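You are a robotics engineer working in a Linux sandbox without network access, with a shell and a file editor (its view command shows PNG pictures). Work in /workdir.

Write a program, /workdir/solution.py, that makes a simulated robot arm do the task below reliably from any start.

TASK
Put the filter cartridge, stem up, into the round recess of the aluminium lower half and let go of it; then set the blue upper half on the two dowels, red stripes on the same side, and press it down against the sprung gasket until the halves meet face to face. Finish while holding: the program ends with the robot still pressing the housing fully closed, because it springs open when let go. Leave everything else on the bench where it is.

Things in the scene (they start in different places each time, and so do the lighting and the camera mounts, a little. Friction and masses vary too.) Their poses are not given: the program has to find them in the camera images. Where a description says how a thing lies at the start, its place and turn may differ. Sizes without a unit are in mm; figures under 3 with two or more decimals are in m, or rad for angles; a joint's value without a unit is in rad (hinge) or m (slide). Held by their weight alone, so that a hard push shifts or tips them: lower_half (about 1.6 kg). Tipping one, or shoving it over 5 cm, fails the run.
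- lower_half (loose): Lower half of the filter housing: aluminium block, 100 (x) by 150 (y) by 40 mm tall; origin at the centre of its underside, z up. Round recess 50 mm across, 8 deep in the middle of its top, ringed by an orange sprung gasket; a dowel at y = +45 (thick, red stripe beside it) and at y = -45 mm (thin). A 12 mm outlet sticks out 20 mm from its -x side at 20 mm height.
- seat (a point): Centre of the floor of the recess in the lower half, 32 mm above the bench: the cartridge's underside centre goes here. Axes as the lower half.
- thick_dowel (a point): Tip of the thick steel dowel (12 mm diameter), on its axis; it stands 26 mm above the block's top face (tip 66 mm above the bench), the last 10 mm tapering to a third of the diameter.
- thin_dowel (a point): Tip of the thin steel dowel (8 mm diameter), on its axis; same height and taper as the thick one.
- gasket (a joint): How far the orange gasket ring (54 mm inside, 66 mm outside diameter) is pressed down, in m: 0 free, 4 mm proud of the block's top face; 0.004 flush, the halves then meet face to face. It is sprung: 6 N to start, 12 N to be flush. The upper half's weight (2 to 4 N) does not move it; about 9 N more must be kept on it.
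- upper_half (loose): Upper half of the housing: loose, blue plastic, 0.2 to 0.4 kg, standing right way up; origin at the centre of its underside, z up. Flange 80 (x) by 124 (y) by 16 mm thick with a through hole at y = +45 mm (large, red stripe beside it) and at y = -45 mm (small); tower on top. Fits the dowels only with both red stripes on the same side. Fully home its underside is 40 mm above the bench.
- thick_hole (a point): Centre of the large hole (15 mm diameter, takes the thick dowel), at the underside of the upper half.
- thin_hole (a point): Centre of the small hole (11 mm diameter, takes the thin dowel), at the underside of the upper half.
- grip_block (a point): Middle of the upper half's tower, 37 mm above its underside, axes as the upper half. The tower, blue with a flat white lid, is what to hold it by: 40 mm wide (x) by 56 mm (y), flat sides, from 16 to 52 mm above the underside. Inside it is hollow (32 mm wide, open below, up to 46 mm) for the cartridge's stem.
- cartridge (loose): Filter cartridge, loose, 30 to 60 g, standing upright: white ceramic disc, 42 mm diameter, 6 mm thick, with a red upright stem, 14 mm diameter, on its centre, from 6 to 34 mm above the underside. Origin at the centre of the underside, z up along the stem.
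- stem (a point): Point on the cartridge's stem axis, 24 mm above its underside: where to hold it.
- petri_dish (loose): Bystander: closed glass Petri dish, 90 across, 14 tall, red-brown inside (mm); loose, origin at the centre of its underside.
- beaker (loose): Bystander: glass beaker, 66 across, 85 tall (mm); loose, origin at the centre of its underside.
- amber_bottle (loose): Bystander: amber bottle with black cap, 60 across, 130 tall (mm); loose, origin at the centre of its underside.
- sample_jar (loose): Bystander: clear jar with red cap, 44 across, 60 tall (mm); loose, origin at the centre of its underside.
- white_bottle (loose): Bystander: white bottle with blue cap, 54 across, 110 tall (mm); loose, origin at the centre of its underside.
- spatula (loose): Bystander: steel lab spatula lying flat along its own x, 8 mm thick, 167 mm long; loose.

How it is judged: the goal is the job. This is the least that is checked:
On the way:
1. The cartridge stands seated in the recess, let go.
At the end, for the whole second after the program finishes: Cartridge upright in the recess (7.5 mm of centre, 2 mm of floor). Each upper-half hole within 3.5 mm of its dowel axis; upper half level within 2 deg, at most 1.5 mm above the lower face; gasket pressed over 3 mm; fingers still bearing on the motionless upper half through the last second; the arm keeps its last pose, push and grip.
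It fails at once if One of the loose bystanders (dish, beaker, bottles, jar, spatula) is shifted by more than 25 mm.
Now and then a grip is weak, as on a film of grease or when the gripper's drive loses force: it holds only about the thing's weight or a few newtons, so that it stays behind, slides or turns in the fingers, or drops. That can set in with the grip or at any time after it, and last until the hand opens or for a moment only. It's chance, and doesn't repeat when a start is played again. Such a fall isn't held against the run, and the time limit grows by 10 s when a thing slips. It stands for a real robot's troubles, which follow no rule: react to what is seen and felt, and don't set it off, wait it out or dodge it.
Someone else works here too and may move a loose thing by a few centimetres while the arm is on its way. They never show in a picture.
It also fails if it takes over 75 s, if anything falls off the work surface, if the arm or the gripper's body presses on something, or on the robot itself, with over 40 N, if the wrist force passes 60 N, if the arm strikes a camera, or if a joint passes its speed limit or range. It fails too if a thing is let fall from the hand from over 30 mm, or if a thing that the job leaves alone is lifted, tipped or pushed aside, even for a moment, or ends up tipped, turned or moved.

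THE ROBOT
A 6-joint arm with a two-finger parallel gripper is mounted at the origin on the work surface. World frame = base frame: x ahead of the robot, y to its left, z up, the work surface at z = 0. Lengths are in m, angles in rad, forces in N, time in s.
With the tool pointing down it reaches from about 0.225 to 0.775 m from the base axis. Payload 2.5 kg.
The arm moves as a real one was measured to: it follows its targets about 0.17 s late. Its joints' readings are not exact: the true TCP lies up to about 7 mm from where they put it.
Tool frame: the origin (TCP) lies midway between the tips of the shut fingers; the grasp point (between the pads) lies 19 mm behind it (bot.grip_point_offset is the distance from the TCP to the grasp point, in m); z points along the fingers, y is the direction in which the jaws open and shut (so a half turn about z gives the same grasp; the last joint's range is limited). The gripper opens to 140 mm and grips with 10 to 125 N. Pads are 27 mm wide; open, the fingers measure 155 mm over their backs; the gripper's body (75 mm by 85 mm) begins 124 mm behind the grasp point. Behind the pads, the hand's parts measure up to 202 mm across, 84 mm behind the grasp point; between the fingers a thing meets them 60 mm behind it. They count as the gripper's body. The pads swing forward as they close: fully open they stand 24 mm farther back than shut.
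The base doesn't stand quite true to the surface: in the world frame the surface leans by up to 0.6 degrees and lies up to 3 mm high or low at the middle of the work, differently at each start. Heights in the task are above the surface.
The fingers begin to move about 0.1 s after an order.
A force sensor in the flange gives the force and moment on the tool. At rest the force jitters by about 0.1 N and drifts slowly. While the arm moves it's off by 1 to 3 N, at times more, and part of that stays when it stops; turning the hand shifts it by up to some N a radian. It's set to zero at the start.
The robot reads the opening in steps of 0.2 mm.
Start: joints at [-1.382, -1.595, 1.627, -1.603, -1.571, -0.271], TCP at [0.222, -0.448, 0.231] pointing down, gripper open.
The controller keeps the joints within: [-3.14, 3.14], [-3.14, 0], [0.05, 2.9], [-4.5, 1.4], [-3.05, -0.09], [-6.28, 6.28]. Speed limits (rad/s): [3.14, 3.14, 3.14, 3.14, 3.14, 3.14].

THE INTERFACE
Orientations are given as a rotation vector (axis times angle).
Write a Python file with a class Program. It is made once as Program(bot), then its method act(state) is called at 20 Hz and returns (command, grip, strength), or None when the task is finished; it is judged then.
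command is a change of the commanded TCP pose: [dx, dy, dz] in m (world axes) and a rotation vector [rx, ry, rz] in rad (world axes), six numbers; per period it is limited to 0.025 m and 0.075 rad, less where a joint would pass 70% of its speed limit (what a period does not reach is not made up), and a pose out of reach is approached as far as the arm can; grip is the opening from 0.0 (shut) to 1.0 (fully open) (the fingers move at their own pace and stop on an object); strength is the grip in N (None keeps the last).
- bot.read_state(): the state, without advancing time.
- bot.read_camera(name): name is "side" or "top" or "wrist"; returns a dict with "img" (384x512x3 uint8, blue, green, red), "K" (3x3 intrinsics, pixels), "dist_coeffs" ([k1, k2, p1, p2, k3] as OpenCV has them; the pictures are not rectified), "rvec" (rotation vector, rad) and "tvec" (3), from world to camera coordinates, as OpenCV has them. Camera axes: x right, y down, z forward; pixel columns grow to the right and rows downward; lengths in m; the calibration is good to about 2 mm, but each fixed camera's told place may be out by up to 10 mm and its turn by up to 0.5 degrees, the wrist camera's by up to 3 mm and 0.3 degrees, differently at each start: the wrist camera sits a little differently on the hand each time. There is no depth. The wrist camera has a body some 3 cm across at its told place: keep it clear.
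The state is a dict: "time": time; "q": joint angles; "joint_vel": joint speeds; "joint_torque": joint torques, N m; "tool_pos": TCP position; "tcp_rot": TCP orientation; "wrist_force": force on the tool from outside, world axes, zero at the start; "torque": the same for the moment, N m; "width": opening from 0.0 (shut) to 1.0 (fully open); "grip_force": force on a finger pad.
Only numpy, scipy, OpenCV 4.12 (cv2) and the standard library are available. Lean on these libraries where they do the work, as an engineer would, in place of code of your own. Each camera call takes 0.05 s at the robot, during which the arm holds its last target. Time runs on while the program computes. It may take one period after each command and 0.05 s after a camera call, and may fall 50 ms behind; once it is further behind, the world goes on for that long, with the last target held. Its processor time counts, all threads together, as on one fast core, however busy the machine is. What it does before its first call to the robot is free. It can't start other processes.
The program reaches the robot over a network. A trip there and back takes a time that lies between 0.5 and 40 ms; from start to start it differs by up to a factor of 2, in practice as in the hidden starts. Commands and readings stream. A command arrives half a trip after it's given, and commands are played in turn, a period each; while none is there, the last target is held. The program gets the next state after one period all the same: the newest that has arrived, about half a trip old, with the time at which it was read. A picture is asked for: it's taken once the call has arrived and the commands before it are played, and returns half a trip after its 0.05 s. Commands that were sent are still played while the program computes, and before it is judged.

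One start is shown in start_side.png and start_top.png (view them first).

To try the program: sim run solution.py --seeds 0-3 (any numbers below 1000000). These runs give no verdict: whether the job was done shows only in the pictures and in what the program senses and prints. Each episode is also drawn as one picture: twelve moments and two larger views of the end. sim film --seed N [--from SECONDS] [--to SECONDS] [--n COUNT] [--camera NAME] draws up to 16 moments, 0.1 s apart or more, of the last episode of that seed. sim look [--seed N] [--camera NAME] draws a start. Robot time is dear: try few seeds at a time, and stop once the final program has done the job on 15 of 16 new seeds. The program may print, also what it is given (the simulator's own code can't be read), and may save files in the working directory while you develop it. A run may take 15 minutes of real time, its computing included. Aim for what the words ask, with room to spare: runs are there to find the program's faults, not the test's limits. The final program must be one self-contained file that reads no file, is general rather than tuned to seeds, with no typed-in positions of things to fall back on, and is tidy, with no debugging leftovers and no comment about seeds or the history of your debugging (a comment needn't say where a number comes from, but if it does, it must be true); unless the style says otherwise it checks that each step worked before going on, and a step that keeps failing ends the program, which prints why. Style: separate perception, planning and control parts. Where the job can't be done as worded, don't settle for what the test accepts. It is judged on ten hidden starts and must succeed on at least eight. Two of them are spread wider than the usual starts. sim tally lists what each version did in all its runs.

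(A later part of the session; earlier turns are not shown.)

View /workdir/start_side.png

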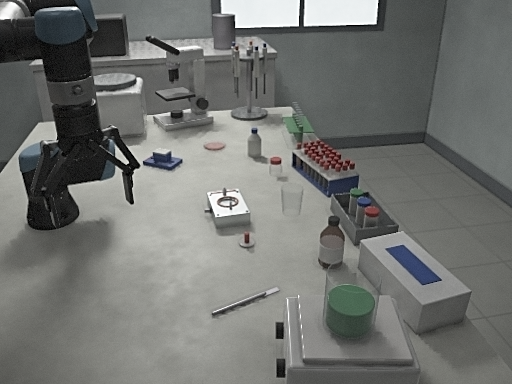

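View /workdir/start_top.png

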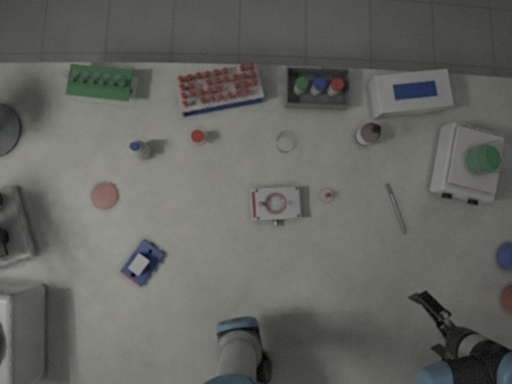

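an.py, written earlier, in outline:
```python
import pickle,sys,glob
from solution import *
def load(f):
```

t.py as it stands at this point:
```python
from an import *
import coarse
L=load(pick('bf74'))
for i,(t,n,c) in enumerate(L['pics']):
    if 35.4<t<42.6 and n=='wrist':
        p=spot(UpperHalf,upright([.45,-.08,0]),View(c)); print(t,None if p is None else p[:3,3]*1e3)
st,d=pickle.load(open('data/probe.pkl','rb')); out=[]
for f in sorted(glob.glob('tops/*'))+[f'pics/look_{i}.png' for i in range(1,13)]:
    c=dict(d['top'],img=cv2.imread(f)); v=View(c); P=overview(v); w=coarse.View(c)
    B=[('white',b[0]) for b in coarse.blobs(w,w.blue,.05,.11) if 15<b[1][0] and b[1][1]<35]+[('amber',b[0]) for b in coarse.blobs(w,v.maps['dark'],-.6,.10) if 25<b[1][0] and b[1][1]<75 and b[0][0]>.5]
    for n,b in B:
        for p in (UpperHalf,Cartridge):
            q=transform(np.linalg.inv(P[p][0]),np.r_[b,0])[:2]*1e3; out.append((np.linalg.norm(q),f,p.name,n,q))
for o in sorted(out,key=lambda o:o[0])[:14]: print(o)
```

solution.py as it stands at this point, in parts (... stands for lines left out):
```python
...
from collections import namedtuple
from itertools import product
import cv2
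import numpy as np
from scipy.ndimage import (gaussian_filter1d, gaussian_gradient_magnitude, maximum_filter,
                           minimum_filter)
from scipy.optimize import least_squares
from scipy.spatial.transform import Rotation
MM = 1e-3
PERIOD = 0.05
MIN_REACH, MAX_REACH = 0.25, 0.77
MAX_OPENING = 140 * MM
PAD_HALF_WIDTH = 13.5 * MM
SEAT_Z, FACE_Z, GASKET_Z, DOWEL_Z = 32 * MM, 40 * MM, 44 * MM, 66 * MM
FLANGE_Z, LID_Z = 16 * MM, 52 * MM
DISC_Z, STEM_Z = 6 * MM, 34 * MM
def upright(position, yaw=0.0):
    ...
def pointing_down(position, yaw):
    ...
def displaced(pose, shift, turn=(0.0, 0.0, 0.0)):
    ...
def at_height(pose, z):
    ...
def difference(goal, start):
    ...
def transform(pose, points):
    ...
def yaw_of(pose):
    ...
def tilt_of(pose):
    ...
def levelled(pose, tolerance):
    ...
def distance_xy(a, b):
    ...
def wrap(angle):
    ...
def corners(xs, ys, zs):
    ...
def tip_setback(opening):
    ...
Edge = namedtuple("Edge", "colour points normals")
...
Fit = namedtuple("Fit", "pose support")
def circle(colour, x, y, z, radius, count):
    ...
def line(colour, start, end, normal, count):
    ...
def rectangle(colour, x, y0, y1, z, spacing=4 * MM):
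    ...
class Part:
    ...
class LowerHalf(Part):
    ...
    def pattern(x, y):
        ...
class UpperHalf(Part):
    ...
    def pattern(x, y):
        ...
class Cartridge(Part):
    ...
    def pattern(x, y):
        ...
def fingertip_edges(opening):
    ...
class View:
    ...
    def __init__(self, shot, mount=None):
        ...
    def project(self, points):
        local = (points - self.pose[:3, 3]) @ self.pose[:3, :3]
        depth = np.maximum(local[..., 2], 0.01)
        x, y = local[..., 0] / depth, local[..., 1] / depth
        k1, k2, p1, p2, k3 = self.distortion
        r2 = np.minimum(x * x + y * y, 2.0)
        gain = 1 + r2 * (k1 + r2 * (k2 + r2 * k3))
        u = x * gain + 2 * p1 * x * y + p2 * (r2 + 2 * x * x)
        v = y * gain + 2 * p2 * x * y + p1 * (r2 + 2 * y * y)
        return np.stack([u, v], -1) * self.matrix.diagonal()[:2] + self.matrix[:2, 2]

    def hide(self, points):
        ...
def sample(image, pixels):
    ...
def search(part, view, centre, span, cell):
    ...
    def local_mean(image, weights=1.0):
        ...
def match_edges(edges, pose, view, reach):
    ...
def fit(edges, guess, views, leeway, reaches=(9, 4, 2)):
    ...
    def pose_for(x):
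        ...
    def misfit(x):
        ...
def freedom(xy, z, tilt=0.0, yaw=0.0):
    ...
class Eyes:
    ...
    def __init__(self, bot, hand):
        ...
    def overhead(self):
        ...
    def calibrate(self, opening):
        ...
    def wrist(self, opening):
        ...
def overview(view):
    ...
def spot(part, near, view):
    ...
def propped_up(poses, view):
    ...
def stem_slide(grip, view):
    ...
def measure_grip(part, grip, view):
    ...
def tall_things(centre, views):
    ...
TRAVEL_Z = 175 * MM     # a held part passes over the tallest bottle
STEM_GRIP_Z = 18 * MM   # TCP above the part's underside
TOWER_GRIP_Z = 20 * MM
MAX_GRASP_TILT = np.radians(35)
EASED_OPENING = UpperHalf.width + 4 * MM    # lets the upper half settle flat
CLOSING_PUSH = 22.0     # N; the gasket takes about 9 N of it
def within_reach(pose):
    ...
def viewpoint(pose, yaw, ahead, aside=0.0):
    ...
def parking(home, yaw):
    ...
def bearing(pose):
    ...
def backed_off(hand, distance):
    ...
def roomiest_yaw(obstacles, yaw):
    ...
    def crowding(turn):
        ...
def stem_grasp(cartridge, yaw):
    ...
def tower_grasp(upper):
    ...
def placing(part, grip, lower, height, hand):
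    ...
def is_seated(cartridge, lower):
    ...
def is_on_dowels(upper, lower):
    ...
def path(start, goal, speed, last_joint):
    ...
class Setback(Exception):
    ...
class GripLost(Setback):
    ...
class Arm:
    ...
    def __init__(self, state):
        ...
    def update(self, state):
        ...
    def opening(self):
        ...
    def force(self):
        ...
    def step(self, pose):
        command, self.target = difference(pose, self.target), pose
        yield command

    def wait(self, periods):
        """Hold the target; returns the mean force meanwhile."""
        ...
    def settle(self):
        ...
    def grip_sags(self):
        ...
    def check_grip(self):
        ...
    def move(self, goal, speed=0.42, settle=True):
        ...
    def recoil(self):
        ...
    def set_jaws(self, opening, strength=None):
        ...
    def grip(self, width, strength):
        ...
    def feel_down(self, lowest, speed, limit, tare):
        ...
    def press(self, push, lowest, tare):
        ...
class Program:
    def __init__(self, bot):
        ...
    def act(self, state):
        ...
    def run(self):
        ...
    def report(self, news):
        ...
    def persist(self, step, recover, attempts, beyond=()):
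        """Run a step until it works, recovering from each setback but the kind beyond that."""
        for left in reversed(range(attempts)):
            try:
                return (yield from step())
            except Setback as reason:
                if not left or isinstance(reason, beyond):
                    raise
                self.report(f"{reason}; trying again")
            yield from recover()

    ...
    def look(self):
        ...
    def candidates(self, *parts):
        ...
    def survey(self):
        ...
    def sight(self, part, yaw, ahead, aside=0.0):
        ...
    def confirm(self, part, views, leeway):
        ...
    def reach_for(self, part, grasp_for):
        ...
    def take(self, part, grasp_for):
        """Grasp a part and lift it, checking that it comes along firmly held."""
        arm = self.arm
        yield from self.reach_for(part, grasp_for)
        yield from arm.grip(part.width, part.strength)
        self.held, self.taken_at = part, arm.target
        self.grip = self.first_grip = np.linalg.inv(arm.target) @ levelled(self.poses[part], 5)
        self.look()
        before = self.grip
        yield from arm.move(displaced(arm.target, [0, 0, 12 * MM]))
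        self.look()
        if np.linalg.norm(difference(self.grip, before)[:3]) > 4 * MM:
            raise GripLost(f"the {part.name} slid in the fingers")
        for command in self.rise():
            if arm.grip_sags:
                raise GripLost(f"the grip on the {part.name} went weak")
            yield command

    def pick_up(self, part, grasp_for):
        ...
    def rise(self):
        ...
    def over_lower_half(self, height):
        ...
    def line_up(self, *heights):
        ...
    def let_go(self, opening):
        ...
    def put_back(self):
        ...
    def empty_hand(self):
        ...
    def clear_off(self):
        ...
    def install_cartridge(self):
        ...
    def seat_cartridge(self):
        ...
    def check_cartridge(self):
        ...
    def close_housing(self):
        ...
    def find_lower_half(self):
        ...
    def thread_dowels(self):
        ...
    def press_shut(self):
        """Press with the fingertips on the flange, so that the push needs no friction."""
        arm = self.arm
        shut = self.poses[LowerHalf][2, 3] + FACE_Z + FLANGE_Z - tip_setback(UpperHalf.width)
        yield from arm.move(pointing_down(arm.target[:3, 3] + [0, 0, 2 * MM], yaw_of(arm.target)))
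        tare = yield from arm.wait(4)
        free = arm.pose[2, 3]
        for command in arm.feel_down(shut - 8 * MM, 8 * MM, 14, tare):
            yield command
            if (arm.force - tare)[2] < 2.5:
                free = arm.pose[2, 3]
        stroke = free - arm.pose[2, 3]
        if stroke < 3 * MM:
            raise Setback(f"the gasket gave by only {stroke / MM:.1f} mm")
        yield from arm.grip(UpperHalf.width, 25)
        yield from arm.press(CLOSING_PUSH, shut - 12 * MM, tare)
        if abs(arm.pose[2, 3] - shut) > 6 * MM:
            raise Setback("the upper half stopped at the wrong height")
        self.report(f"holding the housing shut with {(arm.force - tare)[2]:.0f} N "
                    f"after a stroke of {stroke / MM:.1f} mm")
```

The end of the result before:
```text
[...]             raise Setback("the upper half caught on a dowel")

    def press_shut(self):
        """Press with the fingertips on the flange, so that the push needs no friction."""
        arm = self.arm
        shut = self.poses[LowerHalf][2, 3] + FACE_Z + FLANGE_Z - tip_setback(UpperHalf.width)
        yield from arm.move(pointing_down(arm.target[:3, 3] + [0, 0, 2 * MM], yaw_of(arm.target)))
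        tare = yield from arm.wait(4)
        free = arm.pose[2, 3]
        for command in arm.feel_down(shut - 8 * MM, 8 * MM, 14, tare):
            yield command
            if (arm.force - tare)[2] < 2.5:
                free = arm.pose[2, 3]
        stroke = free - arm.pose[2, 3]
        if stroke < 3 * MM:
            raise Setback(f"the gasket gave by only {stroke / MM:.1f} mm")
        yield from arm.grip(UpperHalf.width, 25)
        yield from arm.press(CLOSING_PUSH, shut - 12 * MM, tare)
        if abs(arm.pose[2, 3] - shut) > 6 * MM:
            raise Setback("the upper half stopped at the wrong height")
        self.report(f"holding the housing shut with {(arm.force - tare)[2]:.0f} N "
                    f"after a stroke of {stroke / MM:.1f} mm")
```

```bash
cd /workdir; python3 - <<'E'
s=open('solution.py').read()
def rep(a,b):
    global s
    assert a in s,a
    s=s.replace(a,b)
rep('''            if arm.grip_sags:
                raise GripLost(f"the grip on the {part.name} went weak")
            yield command
''','''            yield command
            if arm.grip_sags:
                raise GripLost(f"the grip on the {part.name} went weak")
''')
rep("yield from arm.grip(UpperHalf.width, 25)","yield from arm.set_jaws(0.0, 25)")
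i=s.index("        depth = np.maximum(local"); j=s.index("\n    def hide")
s=s[:i]+'''        # Far outside the picture the lens model folds back, so such rays are clipped.
        rays = np.clip(local / np.maximum(local[..., 2:], 0.01), -1.2, 1.2).reshape(-1, 3)
        if not len(rays):
            return rays[:, :2]
        pixels = cv2.projectPoints(rays, np.zeros(3), np.zeros(3), self.matrix, self.distortion)[0]
        return pixels.reshape(*points.shape[:-1], 2)
'''+s[j:]
rep('''        """Run a step until it works, recovering from each setback but the kind beyond that."""''','''        """Run a step until it works. Setbacks of the kind beyond are left to the caller."""''')
open('solution.py','w').write(s)
E
cat > t.py <<'E'
from an import *
import time
L=load(pick('7868')); v=View([c for t,n,c in L['pics'] if n=='top'][0]); t=time.process_time(); P=overview(v); print(time.process_time()-t,[p[0][:2,3]*1e3 for p in P.values()])
for t,n,i,nv,p,s,h,c,cl in L['fits'][1:]:
    if nv>1: continue
    v=View(L['pics'][i][2]); v.pose=c; v.clear=cl.astype(np.float32); Pt={p.name:p for p in (LowerHalf,UpperHalf,Cartridge)}[n]
    f=fit(Pt.edges,p,[v],freedom(5,0,0,3)); print(n,round(s,2),round(f.support,2),difference(f.pose,p)[:3]*1e3)
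print(fit(Pt.edges,upright([2,2,0]),[v],freedom(5,0,0,3)).support)
E
python3 t.py && sim run solution.py --seeds 1000-1007
```

```text
1.2633471109999999 [array([423.5,  80.5]), array([594. , 212.5]), array([ 424. , -293.5])]
cartridge 1.0 1.0 [ 0. -0.  0.]
cartridge 0.96 0.99 [-0. -0. -0.]
cartridge 0.8 0.79 [ 0.  -0.1 -0. ]
lower half 0.99 0.99 [-0. -0. -0.]
lower half 0.98 0.98 [0. 0. 0.]
lower half 0.95 0.95 [-0. -0.  0.]
upper half 0.76 0.76 [ 0. -0.  0.]
upper half 1.0 1.0 [-0.  0. -0.]
upper half 0.98 0.98 [ 0.  0. -0.]
upper half 1.0 1.0 [ 0.  0. -0.]
upper half 1.0 1.0 [ 0.  0. -0.]
upper half 1.0 1.0 [-0. -0.  0.]
lower half 1.0 1.0 [-0.  0.  0.]
upper half 1.0 1.0 [0. 0. 0.]
lower half 1.0 1.0 [-0.  0.  0.]
0.0
seed 1000: ran (38.23 s, 0.81 s of it while the program computed)
  peaks (forces smoothed over 0.04 s; joint_speed as a share of its limit): {'wrist_N': 22.48, 'joint_speed': 0.4}; upsets: ['cartridge was moved 30 mm at 3.4 s']
  printed:
    18.1 s: cartridge seated, 1.5 mm off centre
    36.9 s: holding the housing shut with 21 N after a stroke of 4.5 mm
seed 1001: ran (39.98 s, 1.3 s of it while the program computed)
  peaks (forces smoothed over 0.04 s; joint_speed as a share of its limit): {'wrist_N': 22.61, 'joint_speed': 0.43}; upsets: ['cartridge was moved 31 mm at 3.9 s']
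  printed:
    9.0 s: the grip on the cartridge went weak; gripping again
    22.9 s: cartridge seated, 1.0 mm off centre
    38.7 s: holding the housing shut with 21 N after a stroke of 4.2 mm
seed 1002: ran (32.49 s, 1.01 s of it while the program computed)
  peaks (forces smoothed over 0.04 s; joint_speed as a share of its limit): {'wrist_N': 23.06, 'joint_speed': 0.37}
  printed:
    15.5 s: cartridge seated, 1.2 mm off centre
    31.2 s: holding the housing shut with 22 N after a stroke of 4.7 mm
seed 1003: ran (35.55 s, 1.18 s of it while the program computed)
  peaks (forces smoothed over 0.04 s; joint_speed as a share of its limit): {'wrist_N': 22.09, 'joint_speed': 0.41}; upsets: ['cartridge was moved 34 mm at 3.6 s']
  printed:
    18.2 s: cartridge seated, 1.2 mm off centre
    34.2 s: holding the housing shut with 21 N after a stroke of 4.6 mm
seed 1004: ran (33.17 s, 1.46 s of it while the program computed)
  peaks (forces smoothed over 0.04 s; joint_speed as a share of its limit): {'wrist_N': 22.25, 'joint_speed': 0.39}; upsets: ['cartridge was moved 32 mm at 2.3 s']
  printed:
    16.3 s: cartridge seated, 1.4 mm off centre
    31.9 s: holding the housing shut with 21 N after a stroke of 4.4 mm
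seed 1005: ran (36.94 s, 1.52 s of it while the program computed)
  peaks (forces smoothed over 0.04 s; joint_speed as a share of its limit): {'wrist_N': 23.29, 'joint_speed': 0.41}
  printed:
    17.0 s: cartridge seated, 1.0 mm off centre
    35.6 s: holding the housing shut with 22 N after a stroke of 4.6 mm
seed 1006: ran (34.38 s, 1.11 s of it while the program computed)
  peaks (forces smoothed over 0.04 s; joint_speed as a share of its limit): {'wrist_N': 22.36, 'joint_speed': 0.61}; upsets: ['cartridge was moved 27 mm at 3.5 s']
  printed:
    17.0 s: cartridge seated, 0.8 mm off centre
    33.1 s: holding the housing shut with 21 N after a stroke of 4.7 mm
seed 1007: ran (36.43 s, 1.43 s of it while the program computed)
  peaks (forces smoothed over 0.04 s; joint_speed as a share of its limit): {'wrist_N': 26.83, 'joint_speed': 0.53}; upsets: ['cartridge was moved 19 mm at 1.9 s']
  printed:
    15.8 s: cartridge seated, 1.4 mm off centre
    35.1 s: holding the housing shut with 23 N after a stroke of 4.3 mm
seed 1000 drawn, picture: /workdir/pics/film_37_1000.png
seed 1001 drawn, picture: /workdir/pics/film_37_1001.png
seed 1002 drawn, picture: /workdir/pics/film_37_1002.png
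seed 1003 drawn, picture: /workdir/pics/film_37_1003.png
seed 1004 drawn, picture: /workdir/pics/film_37_1004.png
seed 1005 drawn, picture: /workdir/pics/film_37_1005.png
seed 1006 drawn, picture: /workdir/pics/film_37_1006.png
seed 1007 drawn, picture: /workdir/pics/film_37_1007.png
8 run
```

```bash
cd /workdir; sim run solution.py --seeds 1008-1015 | grep -v drawn; python3 -c "
import cv2,glob,numpy as np
I=[cv2.imread(glob.glob(f'pics/film_*_{s}.png')[0])[675:] for s in range(1000,1016)]
I=[np.hstack([cv2.resize(i[120:380,230:450],(178,210)),cv2.resize(i[60:340,680:1100],(315,210))]) for i in I]
cv2.imwrite('m.png',np.vstack([np.hstack(I[k:k+4]) for k in range(0,16,4)]))"; sim tally
```

View /workdir/m.png

```text
seed 1008: ran (32.49 s, 1.32 s of it while the program computed)
  peaks (forces smoothed over 0.04 s; joint_speed as a share of its limit): {'wrist_N': 22.32, 'joint_speed': 0.29}; upsets: ['cartridge was moved 19 mm at 2.1 s']
  printed:
    16.2 s: cartridge seated, 1.1 mm off centre
    31.2 s: holding the housing shut with 21 N after a stroke of 4.4 mm
seed 1009: ran (33.48 s, 1.19 s of it while the program computed)
  peaks (forces smoothed over 0.04 s; joint_speed as a share of its limit): {'wrist_N': 23.39, 'joint_speed': 0.39}; upsets: ['cartridge was moved 32 mm at 1.9 s']
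  printed:
    16.0 s: cartridge seated, 0.9 mm off centre
    32.2 s: holding the housing shut with 23 N after a stroke of 4.3 mm
seed 1010: ran (34.44 s, 0.97 s of it while the program computed)
  peaks (forces smoothed over 0.04 s; joint_speed as a share of its limit): {'wrist_N': 22.22, 'joint_speed': 0.42}
  printed:
    15.8 s: cartridge seated, 1.7 mm off centre
    33.1 s: holding the housing shut with 21 N after a stroke of 4.3 mm
seed 1011: ran (32.26 s, 0.75 s of it while the program computed)
  peaks (forces smoothed over 0.04 s; joint_speed as a share of its limit): {'wrist_N': 6.98, 'joint_speed': 0.42}; upsets: ['cartridge was moved 32 mm at 2.3 s']
  printed:
    5.0 s: the cartridge is not where it was expected; trying again
    11.2 s: the cartridge slid in the fingers; gripping again
    13.6 s: the cartridge is not where it was expected; trying again
    19.8 s: the cartridge slid in the fingers; gripping again
    22.2 s: the cartridge is not where it was expected; trying again
    28.5 s: the cartridge slid in the fingers; gripping again
    30.9 s: the cartridge is not where it was expected; giving up
seed 1012: ran (33.26 s, 0.96 s of it while the program computed)
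  peaks (forces smoothed over 0.04 s; joint_speed as a share of its limit): {'wrist_N': 23.15, 'joint_speed': 0.36}
  printed:
    15.6 s: cartridge seated, 1.2 mm off centre
    31.9 s: holding the housing shut with 22 N after a stroke of 4.6 mm
seed 1013: ran (35.73 s, 0.97 s of it while the program computed)
  peaks (forces smoothed over 0.04 s; joint_speed as a share of its limit): {'wrist_N': 22.04, 'joint_speed': 0.49}; upsets: ['cartridge was moved 30 mm at 3.3 s']
  printed:
    17.5 s: cartridge seated, 0.8 mm off centre
    34.4 s: holding the housing shut with 20 N after a stroke of 4.5 mm
seed 1014: ran (37.28 s, 0.78 s of it while the program computed)
  peaks (forces smoothed over 0.04 s; joint_speed as a share of its limit): {'wrist_N': 23.04, 'joint_speed': 0.51}
  printed:
    16.9 s: cartridge seated, 1.2 mm off centre
    36.0 s: holding the housing shut with 22 N after a stroke of 4.6 mm
seed 1015: ran (36.28 s, 0.97 s of it while the program computed)
  peaks (forces smoothed over 0.04 s; joint_speed as a share of its limit): {'wrist_N': 23.22, 'joint_speed': 0.42}; upsets: ['cartridge was moved 29 mm at 3.6 s']
  printed:
    17.7 s: cartridge seated, 1.3 mm off centre
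    35.0 s: holding the housing shut with 23 N after a stroke of 4.4 mm
8 run
version 1, probe.py: 1 runs, on seeds 0; peak wrist force 0 N, highest fall 0 mm, largest shift of a thing to be left alone 0 mm
version 2, probe2.py: 2 runs, on seeds 0-1; peak wrist force 2 N, highest fall 0 mm, largest shift of a thing to be left alone 0 mm
version 3, probe3.py: 2 runs, on seeds 0,6; peak wrist force 2 N, highest fall 0 mm, largest shift of a thing to be left alone 0 mm
version 4, dev.py: 1 runs, on seeds 0; peak wrist force 60 N, highest fall 5 mm, largest shift of a thing to be left alone 0 mm
version 5, dev.py: 1 runs, on seeds 0; peak wrist force 26 N, highest fall 0 mm, largest shift of a thing to be left alone 0 mm
version 6, dev.py: 6 runs, on seeds 1-6; peak wrist force 26 N, highest fall 0 mm, largest shift of a thing to be left alone 0 mm
version 7, dev.py: 7 runs, on seeds 1-2,115,122,137,144,158; peak wrist force 0 N, highest fall 0 mm, largest shift of a thing to be left alone 0 mm
version 8, dev.py: 6 runs, on seeds 1,115,122,137,144,158; peak wrist force 26 N, highest fall 0 mm, largest shift of a thing to be left alone 0 mm
version 9, devA.py: 1 runs, on seeds 7; peak wrist force 29 N, highest fall 0 mm, largest shift of a thing to be left alone 0 mm
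version 10, devB.py: 1 runs, on seeds 9; peak wrist force 23 N, highest fall 106 mm, largest shift of a thing to be left alone 0 mm
version 11, dev.py: 1 runs, on seeds 8; peak wrist force 24 N, highest fall 0 mm, largest shift of a thing to be left alone 0 mm
version 12, solution.py as it stands: 16 runs, on seeds 1000-1015; peak wrist force 27 N, highest fall 0 mm, largest shift of a thing to be left alone 0 mm
```

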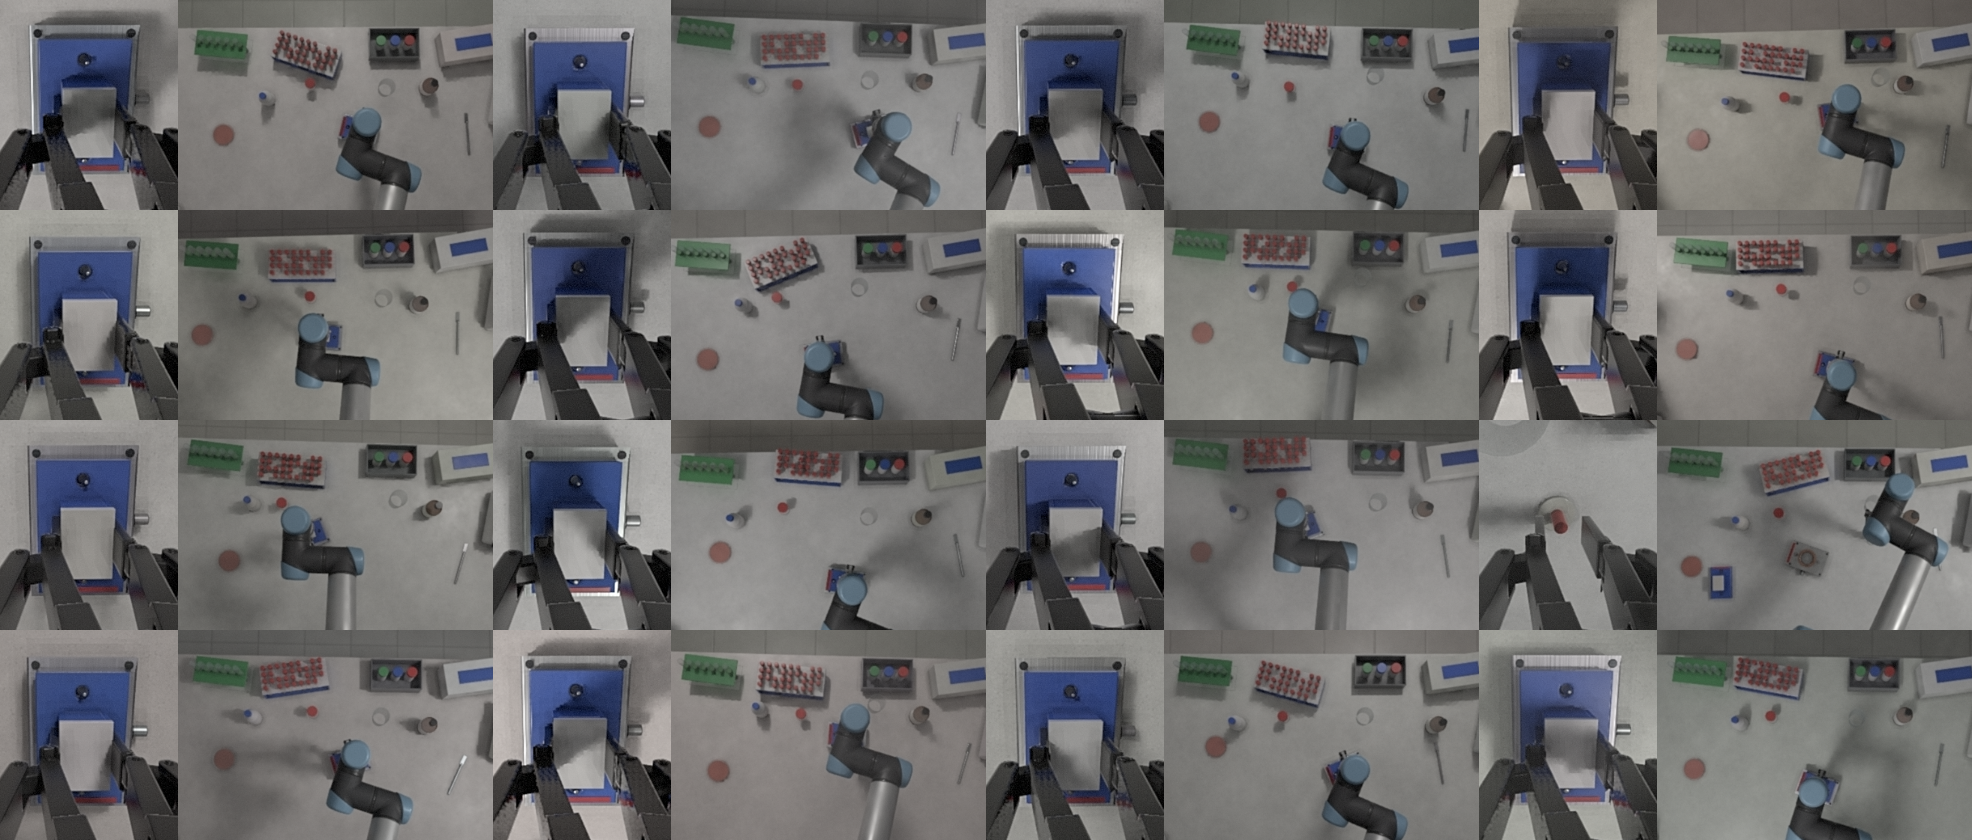

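```bash
cd /workdir; p=$(sim film --seed 1011 --from 4.2 --to 13.6 --n 12 --camera wrist | awk '{print $2}'); cp $p m.png; echo $p
```

View /workdir/m.png

```text
/workdir/pics/part_1_1011.png
```

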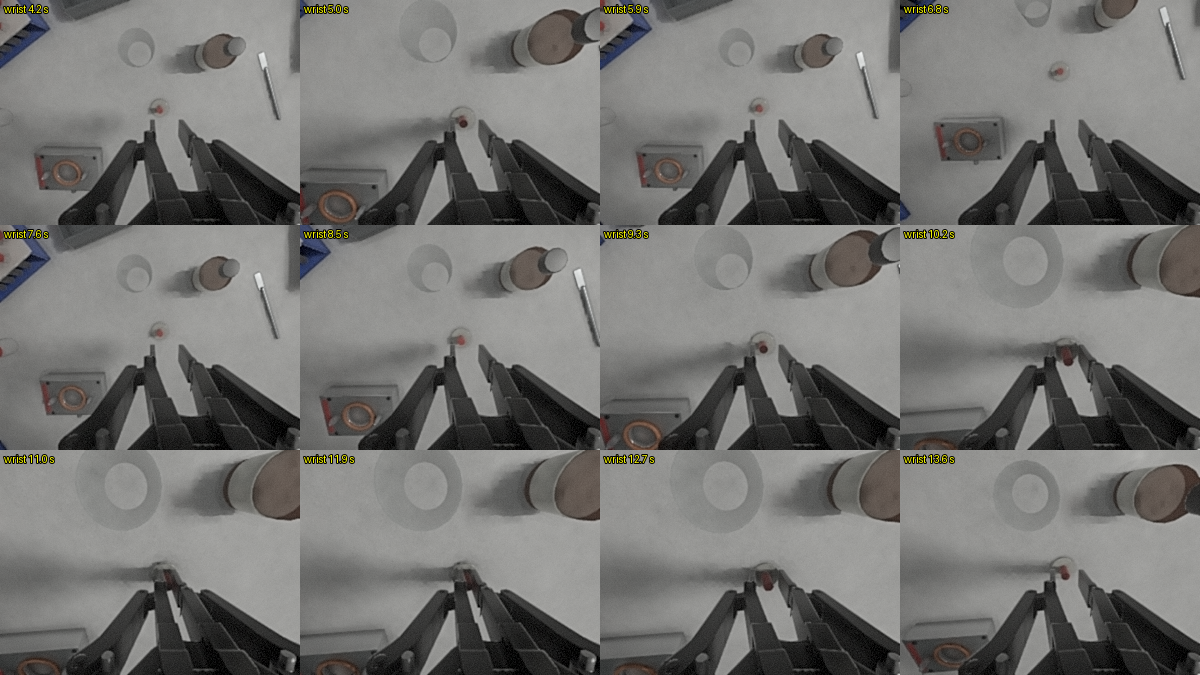

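```bash
cd /workdir; grep -nE "print\(|open\(|seed|pickle|^import|^from" solution.py; sim tally | tail -1; rm -rf dev*.py t.py tA.py tB.py part?.py probe*.py hook.py off.py an.py sup.py coarse.py o.txt m*.png data tops __pycache__; ls
```

```text
8:from collections import namedtuple
9:from itertools import product
11:import cv2
12:import numpy as np
13:from scipy.ndimage import (gaussian_filter1d, gaussian_gradient_magnitude, maximum_filter,
15:from scipy.optimize import least_squares
16:from scipy.spatial.transform import Rotation
671:        print(f"{self.arm.state['time']:.1f} s: {news}")
version 12, solution.py as it stands: 16 runs, on seeds 1000-1015; peak wrist force 27 N, highest fall 0 mm, largest shift of a thing to be left alone 0 mm
pics
solution.py
start_side.png
start_top.png
```

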